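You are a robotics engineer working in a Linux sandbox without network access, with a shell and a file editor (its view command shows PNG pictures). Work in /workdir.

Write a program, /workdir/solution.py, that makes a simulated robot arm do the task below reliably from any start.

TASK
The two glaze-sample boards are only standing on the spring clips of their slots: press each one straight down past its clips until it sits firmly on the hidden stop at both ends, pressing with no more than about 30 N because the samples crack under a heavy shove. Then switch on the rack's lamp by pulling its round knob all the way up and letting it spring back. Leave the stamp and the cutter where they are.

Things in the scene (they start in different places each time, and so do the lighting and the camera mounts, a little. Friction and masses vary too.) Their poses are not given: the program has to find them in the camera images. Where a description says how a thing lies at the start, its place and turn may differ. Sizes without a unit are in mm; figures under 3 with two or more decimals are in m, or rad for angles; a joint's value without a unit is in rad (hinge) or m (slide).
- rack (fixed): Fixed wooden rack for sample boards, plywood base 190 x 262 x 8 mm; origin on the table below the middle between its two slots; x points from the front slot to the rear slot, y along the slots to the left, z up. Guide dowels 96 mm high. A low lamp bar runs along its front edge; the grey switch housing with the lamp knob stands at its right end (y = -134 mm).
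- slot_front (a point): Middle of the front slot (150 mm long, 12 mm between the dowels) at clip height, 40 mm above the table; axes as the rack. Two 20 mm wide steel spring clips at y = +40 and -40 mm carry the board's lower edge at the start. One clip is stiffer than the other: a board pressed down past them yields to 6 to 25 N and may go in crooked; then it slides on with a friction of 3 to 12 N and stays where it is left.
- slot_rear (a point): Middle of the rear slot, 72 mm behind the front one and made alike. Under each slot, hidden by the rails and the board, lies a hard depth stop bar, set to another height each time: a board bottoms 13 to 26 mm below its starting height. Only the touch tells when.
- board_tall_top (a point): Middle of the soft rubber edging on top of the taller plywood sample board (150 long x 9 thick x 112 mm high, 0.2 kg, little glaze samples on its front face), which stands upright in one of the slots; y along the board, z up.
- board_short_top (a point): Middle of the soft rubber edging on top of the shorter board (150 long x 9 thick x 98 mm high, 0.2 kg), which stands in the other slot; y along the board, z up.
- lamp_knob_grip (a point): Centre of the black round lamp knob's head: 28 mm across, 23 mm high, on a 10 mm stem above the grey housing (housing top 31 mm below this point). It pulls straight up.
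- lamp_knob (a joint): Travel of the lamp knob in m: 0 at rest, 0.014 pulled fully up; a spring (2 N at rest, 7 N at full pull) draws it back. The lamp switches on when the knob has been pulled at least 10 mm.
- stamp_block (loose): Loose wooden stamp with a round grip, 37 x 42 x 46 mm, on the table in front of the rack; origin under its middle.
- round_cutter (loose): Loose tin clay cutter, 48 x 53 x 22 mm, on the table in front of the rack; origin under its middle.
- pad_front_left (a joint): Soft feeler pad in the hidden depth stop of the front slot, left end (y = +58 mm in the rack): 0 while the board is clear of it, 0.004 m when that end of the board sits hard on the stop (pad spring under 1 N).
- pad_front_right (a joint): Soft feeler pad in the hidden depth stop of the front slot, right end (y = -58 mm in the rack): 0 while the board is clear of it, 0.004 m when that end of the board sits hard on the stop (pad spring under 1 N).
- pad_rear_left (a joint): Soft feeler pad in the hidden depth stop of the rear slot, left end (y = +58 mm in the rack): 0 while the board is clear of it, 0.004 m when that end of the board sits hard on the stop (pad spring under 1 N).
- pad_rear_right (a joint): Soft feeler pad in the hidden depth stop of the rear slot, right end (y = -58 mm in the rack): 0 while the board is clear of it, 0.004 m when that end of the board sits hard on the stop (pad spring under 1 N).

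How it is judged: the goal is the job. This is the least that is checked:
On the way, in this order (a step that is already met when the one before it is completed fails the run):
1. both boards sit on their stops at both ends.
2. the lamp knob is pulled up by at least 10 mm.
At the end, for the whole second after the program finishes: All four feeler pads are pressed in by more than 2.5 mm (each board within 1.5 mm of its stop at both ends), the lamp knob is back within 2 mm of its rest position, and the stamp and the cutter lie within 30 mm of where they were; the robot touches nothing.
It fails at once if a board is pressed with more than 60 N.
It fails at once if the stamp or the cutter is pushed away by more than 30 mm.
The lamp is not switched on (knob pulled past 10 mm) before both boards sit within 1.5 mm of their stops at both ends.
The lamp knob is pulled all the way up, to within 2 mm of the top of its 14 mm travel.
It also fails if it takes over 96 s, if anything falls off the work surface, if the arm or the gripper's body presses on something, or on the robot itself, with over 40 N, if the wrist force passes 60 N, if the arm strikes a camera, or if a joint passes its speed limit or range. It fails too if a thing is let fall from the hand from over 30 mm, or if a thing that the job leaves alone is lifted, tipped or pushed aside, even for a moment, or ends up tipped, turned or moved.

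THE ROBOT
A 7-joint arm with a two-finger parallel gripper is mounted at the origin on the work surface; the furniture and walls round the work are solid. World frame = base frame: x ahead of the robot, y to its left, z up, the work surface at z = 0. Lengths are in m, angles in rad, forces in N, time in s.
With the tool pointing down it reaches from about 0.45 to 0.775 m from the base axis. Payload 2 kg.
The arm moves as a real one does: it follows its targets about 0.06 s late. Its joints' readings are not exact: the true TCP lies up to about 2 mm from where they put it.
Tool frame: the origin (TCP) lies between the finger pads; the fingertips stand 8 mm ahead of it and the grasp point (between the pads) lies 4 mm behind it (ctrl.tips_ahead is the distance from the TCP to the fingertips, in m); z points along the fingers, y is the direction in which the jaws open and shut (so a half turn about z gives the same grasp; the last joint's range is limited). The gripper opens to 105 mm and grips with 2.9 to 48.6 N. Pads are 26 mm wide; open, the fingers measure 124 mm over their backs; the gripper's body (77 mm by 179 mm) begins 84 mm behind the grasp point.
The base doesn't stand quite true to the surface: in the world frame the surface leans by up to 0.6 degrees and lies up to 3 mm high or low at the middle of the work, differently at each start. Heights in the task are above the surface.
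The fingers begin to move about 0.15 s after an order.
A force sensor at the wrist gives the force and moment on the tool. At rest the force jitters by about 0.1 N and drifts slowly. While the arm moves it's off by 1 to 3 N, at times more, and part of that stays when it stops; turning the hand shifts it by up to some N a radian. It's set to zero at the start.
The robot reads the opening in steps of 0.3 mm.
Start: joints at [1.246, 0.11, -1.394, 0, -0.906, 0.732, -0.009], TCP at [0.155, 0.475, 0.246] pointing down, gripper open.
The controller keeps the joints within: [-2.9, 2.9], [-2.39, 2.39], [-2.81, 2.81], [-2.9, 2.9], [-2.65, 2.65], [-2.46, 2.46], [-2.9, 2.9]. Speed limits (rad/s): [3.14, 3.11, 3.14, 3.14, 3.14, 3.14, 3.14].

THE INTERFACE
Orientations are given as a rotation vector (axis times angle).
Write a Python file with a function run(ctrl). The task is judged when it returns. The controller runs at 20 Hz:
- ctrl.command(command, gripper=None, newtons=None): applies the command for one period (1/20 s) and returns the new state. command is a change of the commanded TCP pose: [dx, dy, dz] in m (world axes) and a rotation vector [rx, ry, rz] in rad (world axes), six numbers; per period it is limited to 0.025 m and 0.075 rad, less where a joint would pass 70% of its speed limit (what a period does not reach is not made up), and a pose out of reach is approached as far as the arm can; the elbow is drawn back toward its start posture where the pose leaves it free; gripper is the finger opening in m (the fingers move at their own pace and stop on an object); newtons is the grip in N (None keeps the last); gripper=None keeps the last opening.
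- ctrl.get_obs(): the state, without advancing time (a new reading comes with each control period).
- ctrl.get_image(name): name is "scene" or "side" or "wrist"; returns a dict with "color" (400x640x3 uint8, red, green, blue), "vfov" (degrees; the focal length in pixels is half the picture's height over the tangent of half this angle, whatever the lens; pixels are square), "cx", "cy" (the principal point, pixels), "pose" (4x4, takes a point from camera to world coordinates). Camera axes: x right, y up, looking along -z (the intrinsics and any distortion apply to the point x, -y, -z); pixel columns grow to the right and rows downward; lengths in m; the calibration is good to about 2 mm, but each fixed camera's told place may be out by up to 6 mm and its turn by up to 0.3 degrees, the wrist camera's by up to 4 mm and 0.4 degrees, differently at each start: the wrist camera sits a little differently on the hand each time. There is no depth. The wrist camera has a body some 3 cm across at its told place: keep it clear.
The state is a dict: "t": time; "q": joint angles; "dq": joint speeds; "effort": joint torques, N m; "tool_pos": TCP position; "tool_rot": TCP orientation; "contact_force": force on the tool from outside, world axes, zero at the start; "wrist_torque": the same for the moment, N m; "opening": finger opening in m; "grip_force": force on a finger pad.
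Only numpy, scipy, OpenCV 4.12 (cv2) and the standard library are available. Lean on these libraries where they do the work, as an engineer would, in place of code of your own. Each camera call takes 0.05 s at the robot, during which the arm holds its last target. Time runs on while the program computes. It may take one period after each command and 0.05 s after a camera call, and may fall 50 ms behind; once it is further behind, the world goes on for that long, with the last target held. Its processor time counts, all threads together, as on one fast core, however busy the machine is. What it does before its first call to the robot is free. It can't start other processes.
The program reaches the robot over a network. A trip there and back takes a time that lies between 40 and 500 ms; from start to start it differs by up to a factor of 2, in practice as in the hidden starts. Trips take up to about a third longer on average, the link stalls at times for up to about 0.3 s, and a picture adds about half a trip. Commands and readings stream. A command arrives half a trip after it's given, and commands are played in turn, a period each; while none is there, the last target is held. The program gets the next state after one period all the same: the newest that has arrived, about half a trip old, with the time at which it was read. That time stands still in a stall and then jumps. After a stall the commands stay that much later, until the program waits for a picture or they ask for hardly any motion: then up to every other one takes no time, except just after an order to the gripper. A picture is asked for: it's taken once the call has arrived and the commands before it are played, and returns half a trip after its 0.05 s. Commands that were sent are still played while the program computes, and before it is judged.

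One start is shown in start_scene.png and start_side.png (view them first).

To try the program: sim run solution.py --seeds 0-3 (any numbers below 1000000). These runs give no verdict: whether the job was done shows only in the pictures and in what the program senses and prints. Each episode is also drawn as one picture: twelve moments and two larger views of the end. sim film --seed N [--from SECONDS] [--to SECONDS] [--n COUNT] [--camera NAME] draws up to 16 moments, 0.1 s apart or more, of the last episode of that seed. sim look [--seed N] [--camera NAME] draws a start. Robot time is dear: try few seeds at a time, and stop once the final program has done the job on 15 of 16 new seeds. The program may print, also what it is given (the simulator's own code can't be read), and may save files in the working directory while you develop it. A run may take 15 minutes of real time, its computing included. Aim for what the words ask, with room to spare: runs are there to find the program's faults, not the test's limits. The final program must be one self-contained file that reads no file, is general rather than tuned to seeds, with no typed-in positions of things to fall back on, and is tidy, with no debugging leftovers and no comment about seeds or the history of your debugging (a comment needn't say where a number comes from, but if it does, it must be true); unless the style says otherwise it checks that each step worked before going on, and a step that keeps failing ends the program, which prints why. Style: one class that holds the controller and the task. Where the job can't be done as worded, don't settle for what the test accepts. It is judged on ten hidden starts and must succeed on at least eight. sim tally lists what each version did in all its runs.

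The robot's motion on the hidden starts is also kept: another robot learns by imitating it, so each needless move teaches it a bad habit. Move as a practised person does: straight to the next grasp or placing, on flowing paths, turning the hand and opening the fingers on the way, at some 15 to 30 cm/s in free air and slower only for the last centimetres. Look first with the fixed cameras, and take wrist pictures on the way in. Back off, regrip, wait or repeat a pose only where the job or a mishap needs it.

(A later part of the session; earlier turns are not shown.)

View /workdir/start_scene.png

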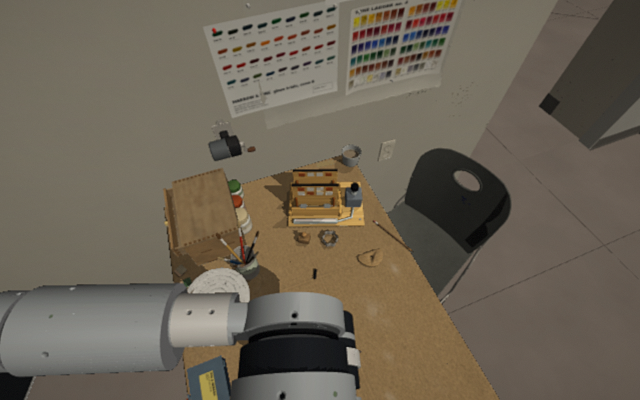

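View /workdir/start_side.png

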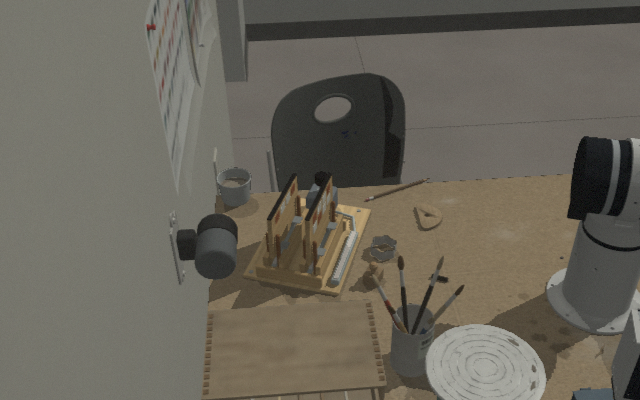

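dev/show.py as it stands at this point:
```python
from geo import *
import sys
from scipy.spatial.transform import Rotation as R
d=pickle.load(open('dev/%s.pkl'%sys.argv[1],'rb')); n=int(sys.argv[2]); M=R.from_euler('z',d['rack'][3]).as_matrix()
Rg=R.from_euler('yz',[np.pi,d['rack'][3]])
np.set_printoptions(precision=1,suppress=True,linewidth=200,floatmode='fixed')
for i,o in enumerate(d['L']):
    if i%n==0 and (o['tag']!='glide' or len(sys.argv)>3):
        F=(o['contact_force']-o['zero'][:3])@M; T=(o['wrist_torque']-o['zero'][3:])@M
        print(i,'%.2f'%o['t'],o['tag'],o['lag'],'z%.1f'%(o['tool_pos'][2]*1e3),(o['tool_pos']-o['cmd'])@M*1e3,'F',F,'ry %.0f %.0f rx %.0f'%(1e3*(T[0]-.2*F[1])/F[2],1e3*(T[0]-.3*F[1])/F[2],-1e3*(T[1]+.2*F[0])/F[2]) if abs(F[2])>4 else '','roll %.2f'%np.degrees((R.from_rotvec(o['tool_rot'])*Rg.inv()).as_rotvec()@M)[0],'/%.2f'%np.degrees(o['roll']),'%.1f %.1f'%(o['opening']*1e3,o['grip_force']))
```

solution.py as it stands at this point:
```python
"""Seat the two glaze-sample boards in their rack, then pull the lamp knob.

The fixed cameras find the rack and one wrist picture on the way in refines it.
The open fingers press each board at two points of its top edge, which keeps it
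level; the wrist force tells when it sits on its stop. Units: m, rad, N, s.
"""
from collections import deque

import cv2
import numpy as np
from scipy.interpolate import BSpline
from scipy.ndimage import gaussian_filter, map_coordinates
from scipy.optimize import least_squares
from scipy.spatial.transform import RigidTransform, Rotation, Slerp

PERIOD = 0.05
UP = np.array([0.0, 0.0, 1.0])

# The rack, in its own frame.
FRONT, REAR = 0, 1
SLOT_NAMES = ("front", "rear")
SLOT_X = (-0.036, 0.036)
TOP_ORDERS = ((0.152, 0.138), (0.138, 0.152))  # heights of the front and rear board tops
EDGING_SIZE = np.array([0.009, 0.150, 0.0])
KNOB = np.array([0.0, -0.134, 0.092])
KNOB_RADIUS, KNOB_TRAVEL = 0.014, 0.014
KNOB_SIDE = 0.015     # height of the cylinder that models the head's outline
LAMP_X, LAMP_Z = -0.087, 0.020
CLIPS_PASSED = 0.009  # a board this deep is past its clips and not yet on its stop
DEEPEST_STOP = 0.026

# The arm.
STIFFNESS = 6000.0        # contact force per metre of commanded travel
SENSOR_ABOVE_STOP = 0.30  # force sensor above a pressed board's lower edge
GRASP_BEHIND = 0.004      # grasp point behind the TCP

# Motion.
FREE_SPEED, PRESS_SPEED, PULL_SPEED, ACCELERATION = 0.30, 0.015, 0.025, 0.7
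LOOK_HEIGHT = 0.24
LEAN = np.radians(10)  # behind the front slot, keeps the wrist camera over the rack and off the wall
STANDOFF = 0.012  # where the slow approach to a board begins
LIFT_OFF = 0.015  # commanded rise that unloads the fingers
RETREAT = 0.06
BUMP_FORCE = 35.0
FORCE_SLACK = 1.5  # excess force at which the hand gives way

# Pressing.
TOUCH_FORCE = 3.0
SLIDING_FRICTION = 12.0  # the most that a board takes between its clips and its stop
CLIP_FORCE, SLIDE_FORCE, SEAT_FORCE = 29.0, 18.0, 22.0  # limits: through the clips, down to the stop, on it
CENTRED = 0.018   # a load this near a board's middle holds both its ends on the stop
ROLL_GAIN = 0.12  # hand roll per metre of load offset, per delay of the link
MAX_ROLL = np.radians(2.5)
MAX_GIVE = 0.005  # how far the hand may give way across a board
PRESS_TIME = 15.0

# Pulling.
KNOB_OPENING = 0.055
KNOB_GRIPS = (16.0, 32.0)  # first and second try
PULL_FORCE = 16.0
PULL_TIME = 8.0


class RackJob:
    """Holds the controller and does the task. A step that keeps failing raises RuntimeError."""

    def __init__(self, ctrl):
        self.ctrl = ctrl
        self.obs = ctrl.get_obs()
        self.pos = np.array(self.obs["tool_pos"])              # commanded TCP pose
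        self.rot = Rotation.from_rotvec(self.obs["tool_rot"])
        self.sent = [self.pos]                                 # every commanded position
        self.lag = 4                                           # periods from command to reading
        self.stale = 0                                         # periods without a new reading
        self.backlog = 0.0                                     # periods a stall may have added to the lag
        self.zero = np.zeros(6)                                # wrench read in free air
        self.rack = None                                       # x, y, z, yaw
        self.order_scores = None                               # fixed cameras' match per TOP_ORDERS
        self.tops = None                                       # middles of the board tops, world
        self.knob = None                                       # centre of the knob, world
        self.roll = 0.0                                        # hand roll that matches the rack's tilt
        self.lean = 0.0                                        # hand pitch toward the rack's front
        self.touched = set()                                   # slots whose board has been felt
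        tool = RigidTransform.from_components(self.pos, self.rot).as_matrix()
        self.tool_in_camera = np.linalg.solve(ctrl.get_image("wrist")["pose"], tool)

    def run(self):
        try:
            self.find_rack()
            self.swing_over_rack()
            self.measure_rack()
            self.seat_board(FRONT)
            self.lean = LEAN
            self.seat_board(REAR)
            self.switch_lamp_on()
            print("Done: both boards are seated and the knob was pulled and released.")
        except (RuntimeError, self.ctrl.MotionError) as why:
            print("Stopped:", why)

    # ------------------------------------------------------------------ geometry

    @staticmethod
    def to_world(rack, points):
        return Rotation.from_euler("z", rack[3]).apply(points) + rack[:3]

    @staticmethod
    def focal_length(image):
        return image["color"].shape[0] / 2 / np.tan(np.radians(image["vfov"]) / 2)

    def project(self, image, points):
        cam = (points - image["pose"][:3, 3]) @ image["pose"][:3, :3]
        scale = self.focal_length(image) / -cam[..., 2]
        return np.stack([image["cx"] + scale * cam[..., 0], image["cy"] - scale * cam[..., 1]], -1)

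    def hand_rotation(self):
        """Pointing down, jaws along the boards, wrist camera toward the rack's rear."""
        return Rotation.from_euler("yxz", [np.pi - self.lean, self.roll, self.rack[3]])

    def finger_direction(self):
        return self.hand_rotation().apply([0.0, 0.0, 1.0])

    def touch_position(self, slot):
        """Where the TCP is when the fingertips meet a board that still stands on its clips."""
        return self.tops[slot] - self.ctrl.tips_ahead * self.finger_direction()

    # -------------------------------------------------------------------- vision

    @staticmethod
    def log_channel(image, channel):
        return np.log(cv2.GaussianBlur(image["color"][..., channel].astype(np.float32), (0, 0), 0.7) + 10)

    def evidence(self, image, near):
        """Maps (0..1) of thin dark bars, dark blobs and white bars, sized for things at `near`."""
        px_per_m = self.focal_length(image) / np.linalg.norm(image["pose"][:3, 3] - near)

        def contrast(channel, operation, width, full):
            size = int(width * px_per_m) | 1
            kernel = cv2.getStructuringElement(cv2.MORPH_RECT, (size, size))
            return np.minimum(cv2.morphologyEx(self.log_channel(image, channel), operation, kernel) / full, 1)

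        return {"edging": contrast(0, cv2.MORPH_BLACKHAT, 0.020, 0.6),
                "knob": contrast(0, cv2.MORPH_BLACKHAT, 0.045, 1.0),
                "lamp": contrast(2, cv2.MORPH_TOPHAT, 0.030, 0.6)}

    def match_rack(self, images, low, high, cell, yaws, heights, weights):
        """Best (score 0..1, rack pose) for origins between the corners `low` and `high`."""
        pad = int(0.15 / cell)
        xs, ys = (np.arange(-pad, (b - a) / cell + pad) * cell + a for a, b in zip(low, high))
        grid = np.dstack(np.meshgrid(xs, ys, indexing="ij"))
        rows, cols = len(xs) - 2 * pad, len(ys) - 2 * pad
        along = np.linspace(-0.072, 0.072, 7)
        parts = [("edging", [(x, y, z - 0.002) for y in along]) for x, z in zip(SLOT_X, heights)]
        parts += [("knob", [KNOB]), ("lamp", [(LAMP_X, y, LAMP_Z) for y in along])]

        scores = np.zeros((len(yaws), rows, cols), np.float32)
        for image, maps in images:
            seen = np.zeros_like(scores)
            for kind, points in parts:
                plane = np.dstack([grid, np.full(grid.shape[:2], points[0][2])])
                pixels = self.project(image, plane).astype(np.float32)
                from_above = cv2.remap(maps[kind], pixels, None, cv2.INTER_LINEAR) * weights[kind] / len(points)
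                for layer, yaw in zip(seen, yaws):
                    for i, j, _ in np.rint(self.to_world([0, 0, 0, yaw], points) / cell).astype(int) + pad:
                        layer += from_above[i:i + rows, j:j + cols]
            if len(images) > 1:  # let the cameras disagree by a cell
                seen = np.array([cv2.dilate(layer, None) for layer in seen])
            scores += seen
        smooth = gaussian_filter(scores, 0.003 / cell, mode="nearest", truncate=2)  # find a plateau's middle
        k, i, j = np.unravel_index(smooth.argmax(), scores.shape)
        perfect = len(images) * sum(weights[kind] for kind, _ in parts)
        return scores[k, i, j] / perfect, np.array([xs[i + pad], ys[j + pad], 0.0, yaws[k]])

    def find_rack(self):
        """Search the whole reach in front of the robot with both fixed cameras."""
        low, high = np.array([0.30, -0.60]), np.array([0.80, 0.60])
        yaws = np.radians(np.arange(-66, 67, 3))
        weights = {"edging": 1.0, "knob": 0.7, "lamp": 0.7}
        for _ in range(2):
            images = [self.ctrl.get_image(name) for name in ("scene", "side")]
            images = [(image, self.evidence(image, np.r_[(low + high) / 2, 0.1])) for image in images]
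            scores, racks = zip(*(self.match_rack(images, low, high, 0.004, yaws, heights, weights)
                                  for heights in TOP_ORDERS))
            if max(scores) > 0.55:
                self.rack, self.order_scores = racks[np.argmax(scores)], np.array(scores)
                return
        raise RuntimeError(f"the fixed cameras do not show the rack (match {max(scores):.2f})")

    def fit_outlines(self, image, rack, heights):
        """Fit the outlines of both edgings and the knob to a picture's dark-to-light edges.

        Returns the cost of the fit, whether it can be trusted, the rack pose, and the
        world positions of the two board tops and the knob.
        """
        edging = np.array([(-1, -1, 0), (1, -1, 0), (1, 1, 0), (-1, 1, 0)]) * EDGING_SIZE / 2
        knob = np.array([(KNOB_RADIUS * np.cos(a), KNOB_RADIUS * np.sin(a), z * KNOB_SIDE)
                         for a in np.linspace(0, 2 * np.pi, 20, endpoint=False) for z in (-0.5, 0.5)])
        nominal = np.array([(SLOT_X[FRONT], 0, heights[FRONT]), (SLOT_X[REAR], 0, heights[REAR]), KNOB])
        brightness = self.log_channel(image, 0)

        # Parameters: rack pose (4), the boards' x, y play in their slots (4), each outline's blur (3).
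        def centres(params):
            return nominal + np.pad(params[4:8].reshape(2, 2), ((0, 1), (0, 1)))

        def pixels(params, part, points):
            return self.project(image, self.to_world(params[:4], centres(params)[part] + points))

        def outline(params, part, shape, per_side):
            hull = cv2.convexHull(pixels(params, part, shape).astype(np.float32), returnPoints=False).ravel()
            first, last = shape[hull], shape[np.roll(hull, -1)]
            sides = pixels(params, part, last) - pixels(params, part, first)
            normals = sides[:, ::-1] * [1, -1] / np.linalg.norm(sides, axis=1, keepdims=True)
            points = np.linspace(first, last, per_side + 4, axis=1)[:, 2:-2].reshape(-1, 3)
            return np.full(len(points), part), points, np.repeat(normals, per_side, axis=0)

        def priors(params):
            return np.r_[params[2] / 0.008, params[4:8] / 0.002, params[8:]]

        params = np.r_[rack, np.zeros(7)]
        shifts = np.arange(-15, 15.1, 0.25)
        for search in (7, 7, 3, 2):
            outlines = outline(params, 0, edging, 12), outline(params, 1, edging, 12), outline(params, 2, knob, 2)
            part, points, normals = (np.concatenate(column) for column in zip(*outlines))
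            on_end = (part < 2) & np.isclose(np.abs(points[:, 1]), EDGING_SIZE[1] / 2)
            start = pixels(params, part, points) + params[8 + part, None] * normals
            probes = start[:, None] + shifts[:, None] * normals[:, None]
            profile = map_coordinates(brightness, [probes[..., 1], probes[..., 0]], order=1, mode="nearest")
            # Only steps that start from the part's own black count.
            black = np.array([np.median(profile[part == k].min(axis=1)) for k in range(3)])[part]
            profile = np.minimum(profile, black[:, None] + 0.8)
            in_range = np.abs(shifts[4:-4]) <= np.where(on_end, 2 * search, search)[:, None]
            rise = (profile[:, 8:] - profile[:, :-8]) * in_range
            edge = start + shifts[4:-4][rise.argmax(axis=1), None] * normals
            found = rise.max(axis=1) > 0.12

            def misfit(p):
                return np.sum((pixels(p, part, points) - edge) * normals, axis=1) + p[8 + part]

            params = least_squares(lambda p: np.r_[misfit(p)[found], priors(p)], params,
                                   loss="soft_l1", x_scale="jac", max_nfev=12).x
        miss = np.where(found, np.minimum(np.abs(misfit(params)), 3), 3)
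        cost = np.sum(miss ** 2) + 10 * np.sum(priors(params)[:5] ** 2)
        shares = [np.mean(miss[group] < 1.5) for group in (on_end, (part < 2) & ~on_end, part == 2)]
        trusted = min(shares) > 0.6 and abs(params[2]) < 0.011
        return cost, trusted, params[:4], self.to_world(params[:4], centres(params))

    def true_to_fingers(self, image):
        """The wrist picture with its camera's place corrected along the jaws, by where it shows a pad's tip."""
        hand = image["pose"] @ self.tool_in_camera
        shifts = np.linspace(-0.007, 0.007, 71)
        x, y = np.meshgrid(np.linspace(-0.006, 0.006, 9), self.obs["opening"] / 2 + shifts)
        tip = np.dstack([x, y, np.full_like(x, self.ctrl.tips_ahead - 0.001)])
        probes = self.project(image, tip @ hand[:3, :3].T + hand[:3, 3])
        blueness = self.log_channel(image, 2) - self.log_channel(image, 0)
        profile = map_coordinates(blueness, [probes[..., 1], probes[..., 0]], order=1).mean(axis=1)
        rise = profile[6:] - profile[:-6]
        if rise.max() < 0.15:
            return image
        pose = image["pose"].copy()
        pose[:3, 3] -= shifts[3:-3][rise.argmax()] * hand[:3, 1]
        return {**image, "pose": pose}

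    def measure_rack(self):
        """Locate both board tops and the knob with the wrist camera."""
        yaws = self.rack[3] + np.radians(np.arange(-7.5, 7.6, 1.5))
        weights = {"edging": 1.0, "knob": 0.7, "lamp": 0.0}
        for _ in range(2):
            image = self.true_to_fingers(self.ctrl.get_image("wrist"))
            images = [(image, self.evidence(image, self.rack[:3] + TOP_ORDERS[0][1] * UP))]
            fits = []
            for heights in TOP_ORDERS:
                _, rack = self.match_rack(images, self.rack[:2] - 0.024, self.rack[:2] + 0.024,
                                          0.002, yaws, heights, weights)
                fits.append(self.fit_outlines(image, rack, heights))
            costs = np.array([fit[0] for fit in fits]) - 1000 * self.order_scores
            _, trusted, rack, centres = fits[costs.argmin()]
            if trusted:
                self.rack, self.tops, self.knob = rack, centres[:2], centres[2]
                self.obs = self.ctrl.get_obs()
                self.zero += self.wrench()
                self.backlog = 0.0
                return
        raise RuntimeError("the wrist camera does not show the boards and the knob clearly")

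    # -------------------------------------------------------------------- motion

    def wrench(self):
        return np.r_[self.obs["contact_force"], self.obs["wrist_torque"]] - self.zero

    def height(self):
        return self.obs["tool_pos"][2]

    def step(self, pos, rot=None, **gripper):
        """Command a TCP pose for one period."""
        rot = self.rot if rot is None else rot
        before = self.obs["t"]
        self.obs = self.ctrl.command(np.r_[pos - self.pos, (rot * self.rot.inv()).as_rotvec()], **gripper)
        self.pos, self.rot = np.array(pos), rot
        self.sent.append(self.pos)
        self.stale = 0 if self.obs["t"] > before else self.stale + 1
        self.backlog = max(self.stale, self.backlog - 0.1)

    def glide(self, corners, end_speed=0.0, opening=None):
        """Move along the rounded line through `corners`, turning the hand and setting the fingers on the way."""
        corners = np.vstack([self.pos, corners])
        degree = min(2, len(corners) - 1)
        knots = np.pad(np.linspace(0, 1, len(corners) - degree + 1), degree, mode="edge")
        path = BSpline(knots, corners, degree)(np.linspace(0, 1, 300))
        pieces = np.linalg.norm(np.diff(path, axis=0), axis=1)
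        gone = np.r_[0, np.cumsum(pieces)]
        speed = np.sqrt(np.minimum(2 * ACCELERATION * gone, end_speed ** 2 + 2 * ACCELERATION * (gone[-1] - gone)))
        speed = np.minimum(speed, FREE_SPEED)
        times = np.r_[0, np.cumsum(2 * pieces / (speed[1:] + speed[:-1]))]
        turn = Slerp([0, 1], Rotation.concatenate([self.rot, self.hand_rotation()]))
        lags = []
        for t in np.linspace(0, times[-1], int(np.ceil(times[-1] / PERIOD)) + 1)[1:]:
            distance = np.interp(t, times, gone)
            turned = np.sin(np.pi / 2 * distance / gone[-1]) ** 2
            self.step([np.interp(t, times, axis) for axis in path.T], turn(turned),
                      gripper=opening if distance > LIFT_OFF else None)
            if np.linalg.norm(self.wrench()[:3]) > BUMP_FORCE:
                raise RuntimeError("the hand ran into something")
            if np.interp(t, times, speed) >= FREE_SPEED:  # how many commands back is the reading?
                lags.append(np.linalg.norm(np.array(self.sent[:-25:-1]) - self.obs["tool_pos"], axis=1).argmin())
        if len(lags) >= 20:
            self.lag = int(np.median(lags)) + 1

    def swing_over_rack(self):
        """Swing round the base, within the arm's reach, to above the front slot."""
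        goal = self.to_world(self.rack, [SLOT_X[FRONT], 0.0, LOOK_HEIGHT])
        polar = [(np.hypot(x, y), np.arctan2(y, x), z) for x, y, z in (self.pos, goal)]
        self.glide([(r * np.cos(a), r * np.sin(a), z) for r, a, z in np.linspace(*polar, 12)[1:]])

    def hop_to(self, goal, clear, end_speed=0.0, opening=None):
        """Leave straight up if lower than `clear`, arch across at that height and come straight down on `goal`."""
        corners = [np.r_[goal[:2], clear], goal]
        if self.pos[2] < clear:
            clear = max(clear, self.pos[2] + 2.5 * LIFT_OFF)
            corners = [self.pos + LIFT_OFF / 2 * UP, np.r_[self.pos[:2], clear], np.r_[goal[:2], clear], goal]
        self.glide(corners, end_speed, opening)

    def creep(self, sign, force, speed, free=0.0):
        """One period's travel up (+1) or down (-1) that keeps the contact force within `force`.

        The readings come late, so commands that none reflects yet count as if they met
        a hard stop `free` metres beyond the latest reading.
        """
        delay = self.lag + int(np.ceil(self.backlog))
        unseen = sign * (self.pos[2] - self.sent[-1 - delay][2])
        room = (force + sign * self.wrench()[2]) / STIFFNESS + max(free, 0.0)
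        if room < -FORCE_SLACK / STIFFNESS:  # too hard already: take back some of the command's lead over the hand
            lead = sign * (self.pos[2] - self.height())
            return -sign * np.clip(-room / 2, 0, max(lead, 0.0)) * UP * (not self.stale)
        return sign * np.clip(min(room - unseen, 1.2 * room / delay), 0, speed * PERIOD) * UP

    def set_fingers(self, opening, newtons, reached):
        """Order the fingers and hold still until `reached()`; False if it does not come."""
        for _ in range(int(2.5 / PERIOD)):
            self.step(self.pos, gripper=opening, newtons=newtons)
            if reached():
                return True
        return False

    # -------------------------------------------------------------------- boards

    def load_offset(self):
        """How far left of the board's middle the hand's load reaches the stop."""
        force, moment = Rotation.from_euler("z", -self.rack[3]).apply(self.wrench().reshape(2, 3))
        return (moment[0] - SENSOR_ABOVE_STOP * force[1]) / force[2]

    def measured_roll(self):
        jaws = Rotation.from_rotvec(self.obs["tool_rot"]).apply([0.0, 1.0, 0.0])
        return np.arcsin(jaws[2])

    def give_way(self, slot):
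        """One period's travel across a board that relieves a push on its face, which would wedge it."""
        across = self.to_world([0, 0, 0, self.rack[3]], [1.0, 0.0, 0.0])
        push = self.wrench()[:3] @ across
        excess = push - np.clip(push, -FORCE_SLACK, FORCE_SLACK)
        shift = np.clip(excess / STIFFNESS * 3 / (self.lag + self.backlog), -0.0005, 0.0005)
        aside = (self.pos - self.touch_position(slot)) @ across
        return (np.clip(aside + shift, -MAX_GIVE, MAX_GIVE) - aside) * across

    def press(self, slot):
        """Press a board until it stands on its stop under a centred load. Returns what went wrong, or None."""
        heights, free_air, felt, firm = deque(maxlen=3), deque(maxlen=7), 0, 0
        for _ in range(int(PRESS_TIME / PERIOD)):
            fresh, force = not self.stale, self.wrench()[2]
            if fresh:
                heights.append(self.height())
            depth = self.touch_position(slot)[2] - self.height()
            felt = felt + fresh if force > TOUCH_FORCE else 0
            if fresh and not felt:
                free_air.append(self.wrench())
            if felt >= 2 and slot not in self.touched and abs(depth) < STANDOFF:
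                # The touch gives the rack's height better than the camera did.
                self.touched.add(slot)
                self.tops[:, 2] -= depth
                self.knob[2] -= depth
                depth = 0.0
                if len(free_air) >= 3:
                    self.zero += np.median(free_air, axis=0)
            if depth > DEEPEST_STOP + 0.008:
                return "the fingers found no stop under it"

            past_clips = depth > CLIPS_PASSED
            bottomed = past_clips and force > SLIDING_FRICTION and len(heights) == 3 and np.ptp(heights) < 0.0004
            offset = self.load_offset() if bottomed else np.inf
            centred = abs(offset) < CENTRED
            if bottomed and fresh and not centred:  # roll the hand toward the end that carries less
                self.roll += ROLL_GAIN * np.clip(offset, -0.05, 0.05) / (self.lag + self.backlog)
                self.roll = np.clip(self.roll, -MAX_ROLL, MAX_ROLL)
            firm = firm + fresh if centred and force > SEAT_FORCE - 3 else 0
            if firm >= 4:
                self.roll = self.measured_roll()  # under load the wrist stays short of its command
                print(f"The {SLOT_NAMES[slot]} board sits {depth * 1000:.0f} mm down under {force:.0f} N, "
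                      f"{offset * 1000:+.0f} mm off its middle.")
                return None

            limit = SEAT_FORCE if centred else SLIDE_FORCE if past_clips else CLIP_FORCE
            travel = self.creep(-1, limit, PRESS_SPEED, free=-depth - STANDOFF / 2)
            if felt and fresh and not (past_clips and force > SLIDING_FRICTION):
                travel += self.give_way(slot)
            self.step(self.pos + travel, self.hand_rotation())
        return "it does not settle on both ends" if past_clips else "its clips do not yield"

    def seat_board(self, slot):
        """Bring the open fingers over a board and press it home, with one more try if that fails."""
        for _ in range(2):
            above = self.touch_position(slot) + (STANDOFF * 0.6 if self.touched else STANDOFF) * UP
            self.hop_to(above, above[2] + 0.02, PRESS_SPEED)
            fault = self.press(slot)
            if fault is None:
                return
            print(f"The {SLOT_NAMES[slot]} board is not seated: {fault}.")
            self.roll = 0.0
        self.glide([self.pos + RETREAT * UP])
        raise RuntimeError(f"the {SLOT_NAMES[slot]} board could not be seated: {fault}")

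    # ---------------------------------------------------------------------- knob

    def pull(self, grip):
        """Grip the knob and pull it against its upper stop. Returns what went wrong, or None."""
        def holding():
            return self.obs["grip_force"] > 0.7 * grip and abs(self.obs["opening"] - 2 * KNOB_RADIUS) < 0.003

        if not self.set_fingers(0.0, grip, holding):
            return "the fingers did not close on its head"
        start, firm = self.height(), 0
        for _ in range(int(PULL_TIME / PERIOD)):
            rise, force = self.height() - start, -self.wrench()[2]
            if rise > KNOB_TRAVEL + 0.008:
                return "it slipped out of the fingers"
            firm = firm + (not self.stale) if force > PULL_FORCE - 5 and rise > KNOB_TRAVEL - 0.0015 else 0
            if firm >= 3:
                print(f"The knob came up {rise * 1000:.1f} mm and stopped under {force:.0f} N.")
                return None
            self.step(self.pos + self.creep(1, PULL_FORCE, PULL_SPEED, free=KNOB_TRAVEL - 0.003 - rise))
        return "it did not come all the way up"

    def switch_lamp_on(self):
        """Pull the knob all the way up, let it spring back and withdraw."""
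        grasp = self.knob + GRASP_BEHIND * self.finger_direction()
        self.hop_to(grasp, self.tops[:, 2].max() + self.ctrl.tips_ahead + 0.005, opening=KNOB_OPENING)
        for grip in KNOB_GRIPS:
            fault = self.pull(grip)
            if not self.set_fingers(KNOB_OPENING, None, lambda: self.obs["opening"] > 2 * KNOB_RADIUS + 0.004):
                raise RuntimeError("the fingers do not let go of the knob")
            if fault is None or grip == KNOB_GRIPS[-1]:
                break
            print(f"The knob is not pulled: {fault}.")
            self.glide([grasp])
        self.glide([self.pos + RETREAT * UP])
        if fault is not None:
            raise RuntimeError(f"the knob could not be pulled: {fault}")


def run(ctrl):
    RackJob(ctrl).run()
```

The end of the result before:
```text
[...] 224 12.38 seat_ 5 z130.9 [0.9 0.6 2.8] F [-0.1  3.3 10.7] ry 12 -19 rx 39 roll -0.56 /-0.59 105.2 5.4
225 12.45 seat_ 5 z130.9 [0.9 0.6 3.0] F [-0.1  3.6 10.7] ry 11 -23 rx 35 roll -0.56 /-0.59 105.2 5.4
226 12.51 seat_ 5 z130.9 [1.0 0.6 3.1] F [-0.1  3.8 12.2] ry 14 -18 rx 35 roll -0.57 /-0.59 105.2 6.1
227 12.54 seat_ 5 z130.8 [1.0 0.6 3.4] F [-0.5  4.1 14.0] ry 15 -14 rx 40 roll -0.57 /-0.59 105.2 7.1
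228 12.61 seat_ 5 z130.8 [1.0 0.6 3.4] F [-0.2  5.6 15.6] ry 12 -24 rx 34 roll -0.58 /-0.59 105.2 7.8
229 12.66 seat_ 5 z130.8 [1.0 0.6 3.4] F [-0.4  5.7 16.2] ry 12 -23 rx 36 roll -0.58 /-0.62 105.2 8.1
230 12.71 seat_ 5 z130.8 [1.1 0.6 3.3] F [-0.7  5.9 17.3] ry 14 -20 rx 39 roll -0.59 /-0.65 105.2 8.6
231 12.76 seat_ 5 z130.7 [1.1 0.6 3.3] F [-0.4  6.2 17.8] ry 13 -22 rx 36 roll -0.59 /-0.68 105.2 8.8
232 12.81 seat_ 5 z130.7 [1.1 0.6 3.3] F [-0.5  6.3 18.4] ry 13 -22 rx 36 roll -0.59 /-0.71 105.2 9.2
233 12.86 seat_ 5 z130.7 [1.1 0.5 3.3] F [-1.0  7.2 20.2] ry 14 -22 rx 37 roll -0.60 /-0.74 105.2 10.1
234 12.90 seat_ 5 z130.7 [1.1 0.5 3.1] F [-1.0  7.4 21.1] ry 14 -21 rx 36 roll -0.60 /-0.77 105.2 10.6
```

```bash
cd /workdir; python3 dev/show.py r_524_132 1 all | sed -n '100,136p' | cut -c1-140
```

```text
99 6.16 seat_ 5 z159.8 [ 1.5 -0.6  4.5] F [-0.7  1.0 12.2] ry 21 13 rx 11 roll -0.15 /0.00 105.2 5.8
100 6.20 seat_ 5 z159.5 [ 1.5 -0.6  4.9] F [-0.8  0.4 10.2] ry 16 12 rx 12 roll -0.16 /0.00 105.2 4.9
101 6.26 seat_ 5 z158.8 [ 1.4 -0.6  4.9] F [-0.7  0.4  8.3] ry -5 -10 rx 12 roll -0.15 /0.00 105.2 3.9
102 6.31 seat_ 5 z157.9 [ 1.3 -0.6  4.7] F [-0.3 -0.2  6.1] ry -14 -12 rx -1 roll -0.14 /0.00 105.2 3.0
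103 6.33 seat_ 5 z157.4 [ 1.3 -0.5  4.7] F [-0.5 -0.8  5.8] ry -4 9 rx 1 roll -0.13 /0.00 105.2 2.6
104 6.40 seat_ 5 z156.0 [ 1.1 -0.4  4.0] F [-0.5 -1.3  3.7]  roll -0.10 /0.00 105.2 1.8
105 6.45 seat_ 5 z154.9 [ 0.9 -0.2  3.7] F [ 0.1 -2.1  2.5]  roll -0.08 /0.00 105.2 1.2
106 6.50 seat_ 5 z153.8 [ 0.7 -0.0  3.3] F [-0.3 -1.5  1.5]  roll -0.04 /0.00 105.2 0.7
107 6.56 seat_ 5 z152.8 [0.4 0.2 3.0] F [-0.2 -1.3  1.6]  roll -0.00 /0.00 105.2 0.7
108 6.60 seat_ 5 z152.2 [0.3 0.3 3.2] F [-0.6 -1.1  1.6]  roll 0.01 /0.00 105.2 0.7
109 6.65 seat_ 5 z151.4 [0.3 0.3 3.2] F [-0.2 -1.0  2.1]  roll 0.01 /0.00 105.2 0.7
110 6.71 seat_ 5 z150.6 [0.3 0.3 2.3] F [ 0.6 -0.3  2.3]  roll 0.01 /0.00 105.2 0.7
111 6.76 seat_ 5 z149.9 [0.2 0.3 1.6] F [ 0.4 -0.5  1.9]  roll 0.02 /0.00 105.2 0.7
112 6.81 seat_ 5 z149.1 [0.2 0.4 1.3] F [ 0.2 -0.4  2.2]  roll 0.02 /0.00 105.2 0.9
113 6.86 seat_ 5 z148.7 [0.2 0.4 1.5] F [ 0.0 -0.5  2.4]  roll 0.03 /0.00 105.2 1.0
114 6.91 seat_ 5 z148.6 [0.2 0.4 2.0] F [-0.0 -0.6  1.7]  roll 0.03 /0.00 105.2 0.8
115 6.94 seat_ 5 z148.6 [0.2 0.4 2.7] F [ 0.0 -0.4  2.0]  roll 0.02 /0.00 105.2 0.8
116 7.00 seat_ 5 z148.5 [0.3 0.3 2.9] F [0.2 0.4 2.5]  roll 0.01 /0.00 105.2 1.1
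117 7.04 seat_ 5 z148.0 [0.3 0.3 2.5] F [0.1 0.1 2.9]  roll 0.01 /0.00 105.2 1.2
118 7.11 seat_ 5 z147.0 [0.3 0.3 1.7] F [-0.0  0.3  2.8]  roll 0.01 /0.00 105.2 1.3
119 7.14 seat_ 5 z146.6 [0.3 0.3 1.9] F [-0.2 -0.0  3.0]  roll 0.01 /0.00 105.2 1.3
120 7.20 seat_ 5 z146.1 [0.3 0.3 2.0] F [ 0.0 -0.1  2.8]  roll 0.02 /0.00 105.2 1.2
121 7.26 seat_ 5 z145.9 [0.3 0.3 2.4] F [0.2 0.0 2.9]  roll 0.02 /0.00 105.2 1.2
122 7.31 seat_ 5 z145.7 [0.3 0.3 2.6] F [-0.1  1.3  5.4] ry -12 -37 rx 28 roll 0.01 /0.00 105.2 2.6
123 7.34 seat_ 5 z145.6 [0.4 0.3 2.5] F [-0.2  2.5  8.9] ry -15 -43 rx 19 roll 0.01 /0.00 105.2 4.3
124 7.41 seat_ 5 z145.5 [0.4 0.3 2.4] F [-0.2  3.9 12.5] ry -11 -43 rx 12 roll 0.01 /0.00 105.2 6.1
125 7.45 seat_ 5 z145.4 [0.4 0.3 2.4] F [-0.1  4.7 14.4] ry -10 -42 rx 10 roll 0.00 /-0.06 105.2 7.1
126 7.49 seat_ 5 z145.4 [0.5 0.3 2.3] F [-0.1  4.9 14.5] ry -10 -44 rx 8 roll 0.00 /-0.12 105.2 7.3
127 7.55 seat_ 5 z145.4 [0.5 0.3 2.5] F [-0.3  4.8 14.7] ry -8 -41 rx 10 roll 0.00 /-0.18 105.2 7.3
128 7.61 seat_ 5 z145.4 [0.5 0.3 2.6] F [-0.2  5.6 15.3] ry -9 -45 rx 8 roll -0.00 /-0.23 105.2 7.4
129 7.66 seat_ 5 z145.3 [0.5 0.3 2.6] F [-0.2  6.2 19.4] ry -12 -44 rx 8 roll -0.01 /-0.30 105.2 9.6
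130 7.71 seat_ 5 z145.2 [0.5 0.3 2.5] F [-0.1  7.5 22.3] ry -17 -51 rx 5 roll -0.01 /-0.36 105.2 11.2
131 7.75 seat_ 5 z145.2 [0.6 0.3 2.1] F [-0.1  8.3 24.9] ry -13 -46 rx 4 roll -0.02 /-0.42 105.2 12.3
132 7.80 seat_ 5 z145.1 [0.6 0.3 1.5] F [-0.2  9.2 28.5] ry -11 -44 rx 4 roll -0.02 /-0.49 105.2 14.0
133 7.86 seat_ 5 z145.1 [0.7 0.3 0.6] F [-0.2 10.2 31.0] ry -11 -44 rx 4 roll -0.03 /-0.55 105.2 15.4
134 7.91 seat_ 5 z145.0 [ 0.7  0.3 -0.0] F [-0.2 10.4 31.7] ry -11 -44 rx 4 roll -0.03 /-0.61 105.2 15.7
135 7.95 seat_ 5 z145.1 [0.7 0.3 0.0] F [-0.2 10.2 27.8] ry -13 -49 rx 6 roll -0.04 /-0.67 105.2 13.7
```

```bash
cd /workdir; python3 - <<'E'
s=open('solution.py').read()
s=s.replace("CLIP_FORCE, SLIDE_FORCE, SEAT_FORCE = 29.0, 18.0, 22.0  # limits: through the clips, down to the stop, on it\n","""CLIP_FORCE = 29.0        # limit through the clips,
SLIDE_FORCE = 18.0       # on the way down to the stop,
LEVEL_FORCE = 14.0       # while rolling the hand, which itself adds force,
SEAT_FORCE = 22.0        # and for the last, centred press
""")
s=s.replace("np.clip(offset, -0.05, 0.05)","np.clip(offset, -0.035, 0.035)")
s=s.replace('''            limit = SEAT_FORCE if centred else SLIDE_FORCE if past_clips else CLIP_FORCE
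''','''            if bottomed:
                limit = SEAT_FORCE if centred else LEVEL_FORCE
            else:
                limit = SLIDE_FORCE if past_clips else CLIP_FORCE
''')
s=s.replace("CENTRED = 0.018   #","CENTRED = 0.018          #").replace("ROLL_GAIN = 0.12  #","ROLL_GAIN = 0.12         #").replace("MAX_GIVE = 0.005  #","MAX_GIVE = 0.005         #")
open('solution.py','w').write(s)
E
sim run dev/harness.py --seeds 101,16,22,20 | grep -v -e drawn -e printed -e Done -e knob
```

```text
seed 101: ran (18.57 s, 0.19 s of it while the program computed)
  peaks (forces smoothed over 0.04 s; joint_speed as a share of its limit): {'wrist_N': 25.22, 'joint_speed': 0.19}
    The front board sits 16 mm down under 20 N, +0 mm off its middle.
    The rear board sits 16 mm down under 20 N, -3 mm off its middle.
    r_524_132 [ 5.24808294e-01 -1.32690924e-01 -2.51386711e-04  3.80846023e-01] touch-vision 1.6 roll -0.66 lag 5
      board 0 clip 15 slide 1.4 stop 24  time 4.3
      board 1 clip 13 slide 1.9 stop 20  time 3.6
      cam max x 0.615 free-air F 6.5
seed 16: ran (19.46 s, 0.13 s of it while the program computed)
  peaks (forces smoothed over 0.04 s; joint_speed as a share of its limit): {'wrist_N': 25.72, 'joint_speed': 0.19}
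    The front board sits 16 mm down under 21 N, -7 mm off its middle.
    The rear board sits 22 mm down under 20 N, -14 mm off its middle.
    r_569_125 [ 0.5694348  -0.12585865  0.00317916  0.15910643] touch-vision 1.7 roll -0.37 lag 5
      board 0 clip 15 slide 2.3 stop 21  time 4.7
      board 1 clip 16 slide 1.8 stop 20  time 4.1
      cam max x 0.652 free-air F 6.8
seed 22: ran (17.88 s, 0.19 s of it while the program computed)
  peaks (forces smoothed over 0.04 s; joint_speed as a share of its limit): {'wrist_N': 22.94, 'joint_speed': 0.2}
    The front board sits 16 mm down under 21 N, -2 mm off its middle.
    The rear board sits 18 mm down under 20 N, -10 mm off its middle.
    r_489_133 [ 0.48918529 -0.13324763 -0.00343582  0.19892237] touch-vision 4.6 roll -0.28 lag 4
      board 0 clip 15 slide 1.5 stop 21  time 5.0
      board 1 clip 14 slide 1.4 stop 21  time 2.8
      cam max x 0.569 free-air F 4.7
seed 20: ran (19.79 s, 0.18 s of it while the program computed)
  peaks (forces smoothed over 0.04 s; joint_speed as a share of its limit): {'wrist_N': 22.7, 'joint_speed': 0.2}
    The front board sits 23 mm down under 20 N, +15 mm off its middle.
    The rear board sits 18 mm down under 22 N, -5 mm off its middle.
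    r_519_176 [ 0.51993348 -0.17637485  0.00340951 -0.15980024] touch-vision 1.0 roll -0.14 lag 4
      board 0 clip 16 slide 1.9 stop 20  time 4.9
      board 1 clip 16 slide 1.9 stop 22  time 4.0
      cam max x 0.606 free-air F 9.5
4 run
```

```bash
cd /workdir; sim run solution.py --seeds 200-207 | grep -v -e printed -e drawn; sim run solution.py --seeds 208-215 | grep -v -e printed -e drawn; ls -t pics | head -16; sim tally
```

```text
seed 200: ran (17.62 s, 0.14 s of it while the program computed)
  peaks (forces smoothed over 0.04 s; joint_speed as a share of its limit): {'wrist_N': 22.34, 'joint_speed': 0.19}
    The front board sits 19 mm down under 21 N, +3 mm off its middle.
    The rear board sits 21 mm down under 22 N, -7 mm off its middle.
    The knob came up 14.2 mm and stopped under 13 N.
    Done: both boards are seated and the knob was pulled and released.
seed 201: ran (19.39 s, 0.13 s of it while the program computed)
  peaks (forces smoothed over 0.04 s; joint_speed as a share of its limit): {'wrist_N': 22.21, 'joint_speed': 0.2}
    The front board sits 23 mm down under 22 N, -15 mm off its middle.
    The rear board sits 19 mm down under 20 N, +0 mm off its middle.
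    The knob came up 14.2 mm and stopped under 14 N.
    Done: both boards are seated and the knob was pulled and released.
seed 202: ran (27.41 s, 0.12 s of it while the program computed)
  peaks (forces smoothed over 0.04 s; joint_speed as a share of its limit): {'wrist_N': 22.97, 'joint_speed': 0.19}
    The front board sits 19 mm down under 22 N, +10 mm off its middle.
    The rear board sits 21 mm down under 22 N, +4 mm off its middle.
    The knob came up 14.2 mm and stopped under 14 N.
    Done: both boards are seated and the knob was pulled and released.
seed 203: ran (20.02 s, 0.17 s of it while the program computed)
  peaks (forces smoothed over 0.04 s; joint_speed as a share of its limit): {'wrist_N': 23.68, 'joint_speed': 0.19}
    The front board sits 18 mm down under 22 N, +9 mm off its middle.
    The rear board sits 22 mm down under 22 N, -2 mm off its middle.
    The knob came up 14.2 mm and stopped under 13 N.
    Done: both boards are seated and the knob was pulled and released.
seed 204: ran (27.67 s, 0.14 s of it while the program computed)
  peaks (forces smoothed over 0.04 s; joint_speed as a share of its limit): {'wrist_N': 22.43, 'joint_speed': 0.2}
    The front board sits 23 mm down under 20 N, -0 mm off its middle.
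    The rear board sits 20 mm down under 21 N, -7 mm off its middle.
    The knob came up 14.2 mm and stopped under 14 N.
    Done: both boards are seated and the knob was pulled and released.
seed 205: ran (23.33 s, 0.1 s of it while the program computed)
  peaks (forces smoothed over 0.04 s; joint_speed as a share of its limit): {'wrist_N': 22.82, 'joint_speed': 0.2}
    The front board sits 20 mm down under 20 N, +3 mm off its middle.
    The rear board sits 16 mm down under 22 N, -3 mm off its middle.
    The knob came up 14.2 mm and stopped under 13 N.
    Done: both boards are seated and the knob was pulled and released.
seed 206: ran (17.92 s, 0.2 s of it while the program computed)
  peaks (forces smoothed over 0.04 s; joint_speed as a share of its limit): {'wrist_N': 25.39, 'joint_speed': 0.2}
    The front board sits 16 mm down under 21 N, +12 mm off its middle.
    The rear board sits 17 mm down under 21 N, -0 mm off its middle.
    The knob came up 14.2 mm and stopped under 14 N.
    Done: both boards are seated and the knob was pulled and released.
seed 207: ran (18.27 s, 0.17 s of it while the program computed)
  peaks (forces smoothed over 0.04 s; joint_speed as a share of its limit): {'wrist_N': 20.87, 'joint_speed': 0.2}
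    The front board sits 16 mm down under 20 N, +16 mm off its middle.
    The rear board sits 19 mm down under 20 N, -3 mm off its middle.
    The knob came up 14.2 mm and stopped under 15 N.
    Done: both boards are seated and the knob was pulled and released.
8 run
seed 208: ran (16.77 s, 0.17 s of it while the program computed)
  peaks (forces smoothed over 0.04 s; joint_speed as a share of its limit): {'wrist_N': 24.51, 'joint_speed': 0.19}
    The front board sits 16 mm down under 23 N, +1 mm off its middle.
    The rear board sits 18 mm down under 19 N, +5 mm off its middle.
    The knob came up 14.3 mm and stopped under 16 N.
    Done: both boards are seated and the knob was pulled and released.
seed 209: ran (18.27 s, 0.14 s of it while the program computed)
  peaks (forces smoothed over 0.04 s; joint_speed as a share of its limit): {'wrist_N': 22.5, 'joint_speed': 0.21}
    The front board sits 17 mm down under 21 N, -5 mm off its middle.
    The rear board sits 16 mm down under 20 N, +8 mm off its middle.
    The knob came up 14.4 mm and stopped under 22 N.
    Done: both boards are seated and the knob was pulled and released.
seed 210: ran (22.27 s, 0.12 s of it while the program computed)
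  peaks (forces smoothed over 0.04 s; joint_speed as a share of its limit): {'wrist_N': 22.0, 'joint_speed': 0.21}
    The front board sits 20 mm down under 21 N, +4 mm off its middle.
    The rear board sits 21 mm down under 19 N, -2 mm off its middle.
    The knob came up 14.2 mm and stopped under 14 N.
    Done: both boards are seated and the knob was pulled and released.
seed 211: ran (21.79 s, 0.2 s of it while the program computed)
  peaks (forces smoothed over 0.04 s; joint_speed as a share of its limit): {'wrist_N': 22.79, 'joint_speed': 0.2}
    The front board sits 15 mm down under 20 N, +10 mm off its middle.
    The rear board sits 18 mm down under 21 N, -3 mm off its middle.
    The knob came up 14.3 mm and stopped under 16 N.
    Done: both boards are seated and the knob was pulled and released.
seed 212: ran (17.97 s, 0.17 s of it while the program computed)
  peaks (forces smoothed over 0.04 s; joint_speed as a share of its limit): {'wrist_N': 20.79, 'joint_speed': 0.19}
    The front board sits 14 mm down under 20 N, +11 mm off its middle.
    The rear board sits 16 mm down under 19 N, -7 mm off its middle.
    The knob came up 14.4 mm and stopped under 19 N.
    Done: both boards are seated and the knob was pulled and released.
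seed 213: ran (16.84 s, 0.11 s of it while the program computed)
  peaks (forces smoothed over 0.04 s; joint_speed as a share of its limit): {'wrist_N': 22.69, 'joint_speed': 0.19}
    The front board sits 16 mm down under 21 N, +7 mm off its middle.
    The rear board sits 15 mm down under 22 N, -3 mm off its middle.
    The knob came up 14.2 mm and stopped under 13 N.
    Done: both boards are seated and the knob was pulled and released.
seed 214: ran (17.12 s, 0.14 s of it while the program computed)
  peaks (forces smoothed over 0.04 s; joint_speed as a share of its limit): {'wrist_N': 26.33, 'joint_speed': 0.2}
    The front board sits 15 mm down under 21 N, -18 mm off its middle.
    The rear board sits 17 mm down under 20 N, -6 mm off its middle.
    The knob came up 14.4 mm and stopped under 19 N.
    Done: both boards are seated and the knob was pulled and released.
seed 215: ran (17.47 s, 0.18 s of it while the program computed)
  peaks (forces smoothed over 0.04 s; joint_speed as a share of its limit): {'wrist_N': 23.68, 'joint_speed': 0.19}
    The front board sits 20 mm down under 23 N, -2 mm off its middle.
    The rear board sits 21 mm down under 19 N, -16 mm off its middle.
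    The knob came up 14.1 mm and stopped under 11 N.
    Done: both boards are seated and the knob was pulled and released.
8 run
film_91_215.png
film_91_214.png
film_91_213.png
film_91_212.png
film_91_211.png
film_91_210.png
film_91_209.png
film_91_208.png
film_83_207.png
film_83_206.png
film_83_205.png
film_83_204.png
film_83_203.png
film_83_202.png
film_83_201.png
film_83_200.png
versions 1-2: 16 runs
version 3, dev/probe1.py: 1 runs, on seeds 3; peak wrist force 28 N, highest fall 0 mm, largest shift of a thing to be left alone 0 mm
version 4, dev/harness.py: 4 runs, on seeds 4-7; peak wrist force 24 N, highest fall 0 mm, largest shift of a thing to be left alone 0 mm
version 5, dev/harness.py: 4 runs, on seeds 4-5,7,12; peak wrist force 31 N, highest fall 0 mm, largest shift of a thing to be left alone 0 mm
version 6, dev/harness_poke.py: 4 runs, on seeds 5,12,16-17; peak wrist force 35 N, highest fall 0 mm, largest shift of a thing to be left alone 0 mm
version 7, dev/harness.py: 12 runs, on seeds 13-14,16-24; peak wrist force 27 N, highest fall 0 mm, largest shift of a thing to be left alone 0 mm
version 8, dev/probe2.py: 1 runs, on seeds 13; peak wrist force 2 N, highest fall 0 mm, largest shift of a thing to be left alone 0 mm
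version 9, dev/harness.py: 16 runs, on seeds 16,20,22,24-28,30-33,101; peak wrist force 32 N, highest fall 0 mm, largest shift of a thing to be left alone 0 mm
version 10, dev/harness.py: 4 runs, on seeds 24-25,28-29; peak wrist force 32 N, highest fall 0 mm, largest shift of a thing to be left alone 0 mm
version 11, dev/harness_poke.py: 3 runs, on seeds 25,27,30; peak wrist force 24 N, highest fall 0 mm, largest shift of a thing to be left alone 0 mm
version 12, dev/harness_lag.py: 2 runs, on seeds 21,29; peak wrist force 25 N, highest fall 0 mm, largest shift of a thing to be left alone 0 mm
version 13, solution.py: 8 runs, on seeds 100-107; peak wrist force 32 N, highest fall 0 mm, largest shift of a thing to be left alone 0 mm
version 14, solution.py as it stands: 16 runs, on seeds 200-215; peak wrist force 26 N, highest fall 0 mm, largest shift of a thing to be left alone 0 mm
```

```bash
cd /workdir; sim film --seed 204 --camera side --from 3 --n 16; python3 -m py_compile solution.py; grep -n -i -e seed -e debug -e 'open(' solution.py
```

View /workdir/pics/film_91_214.png

View /workdir/pics/part_4_204.png

```text
picture: /workdir/pics/part_4_204.png
```

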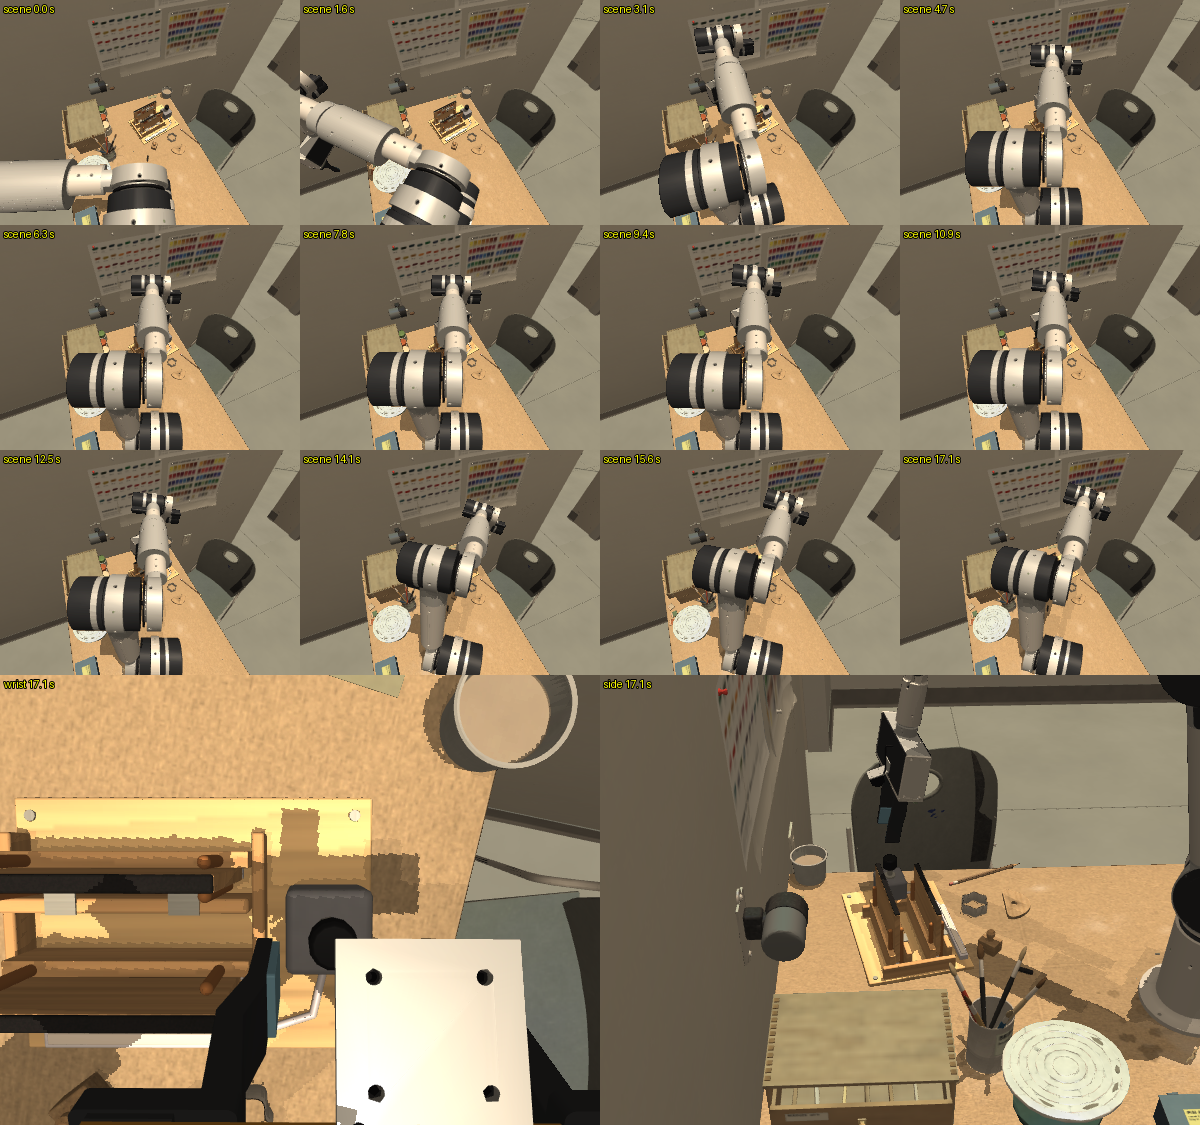

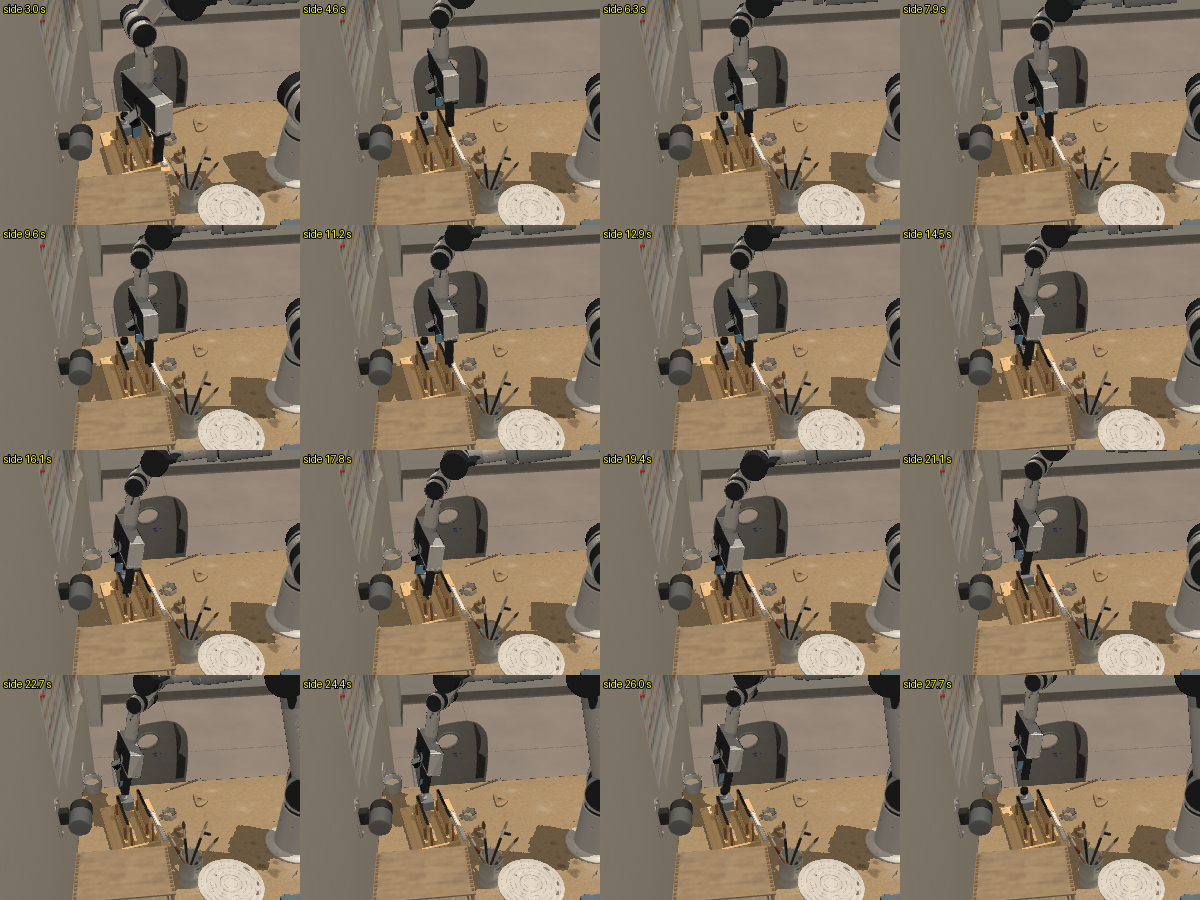

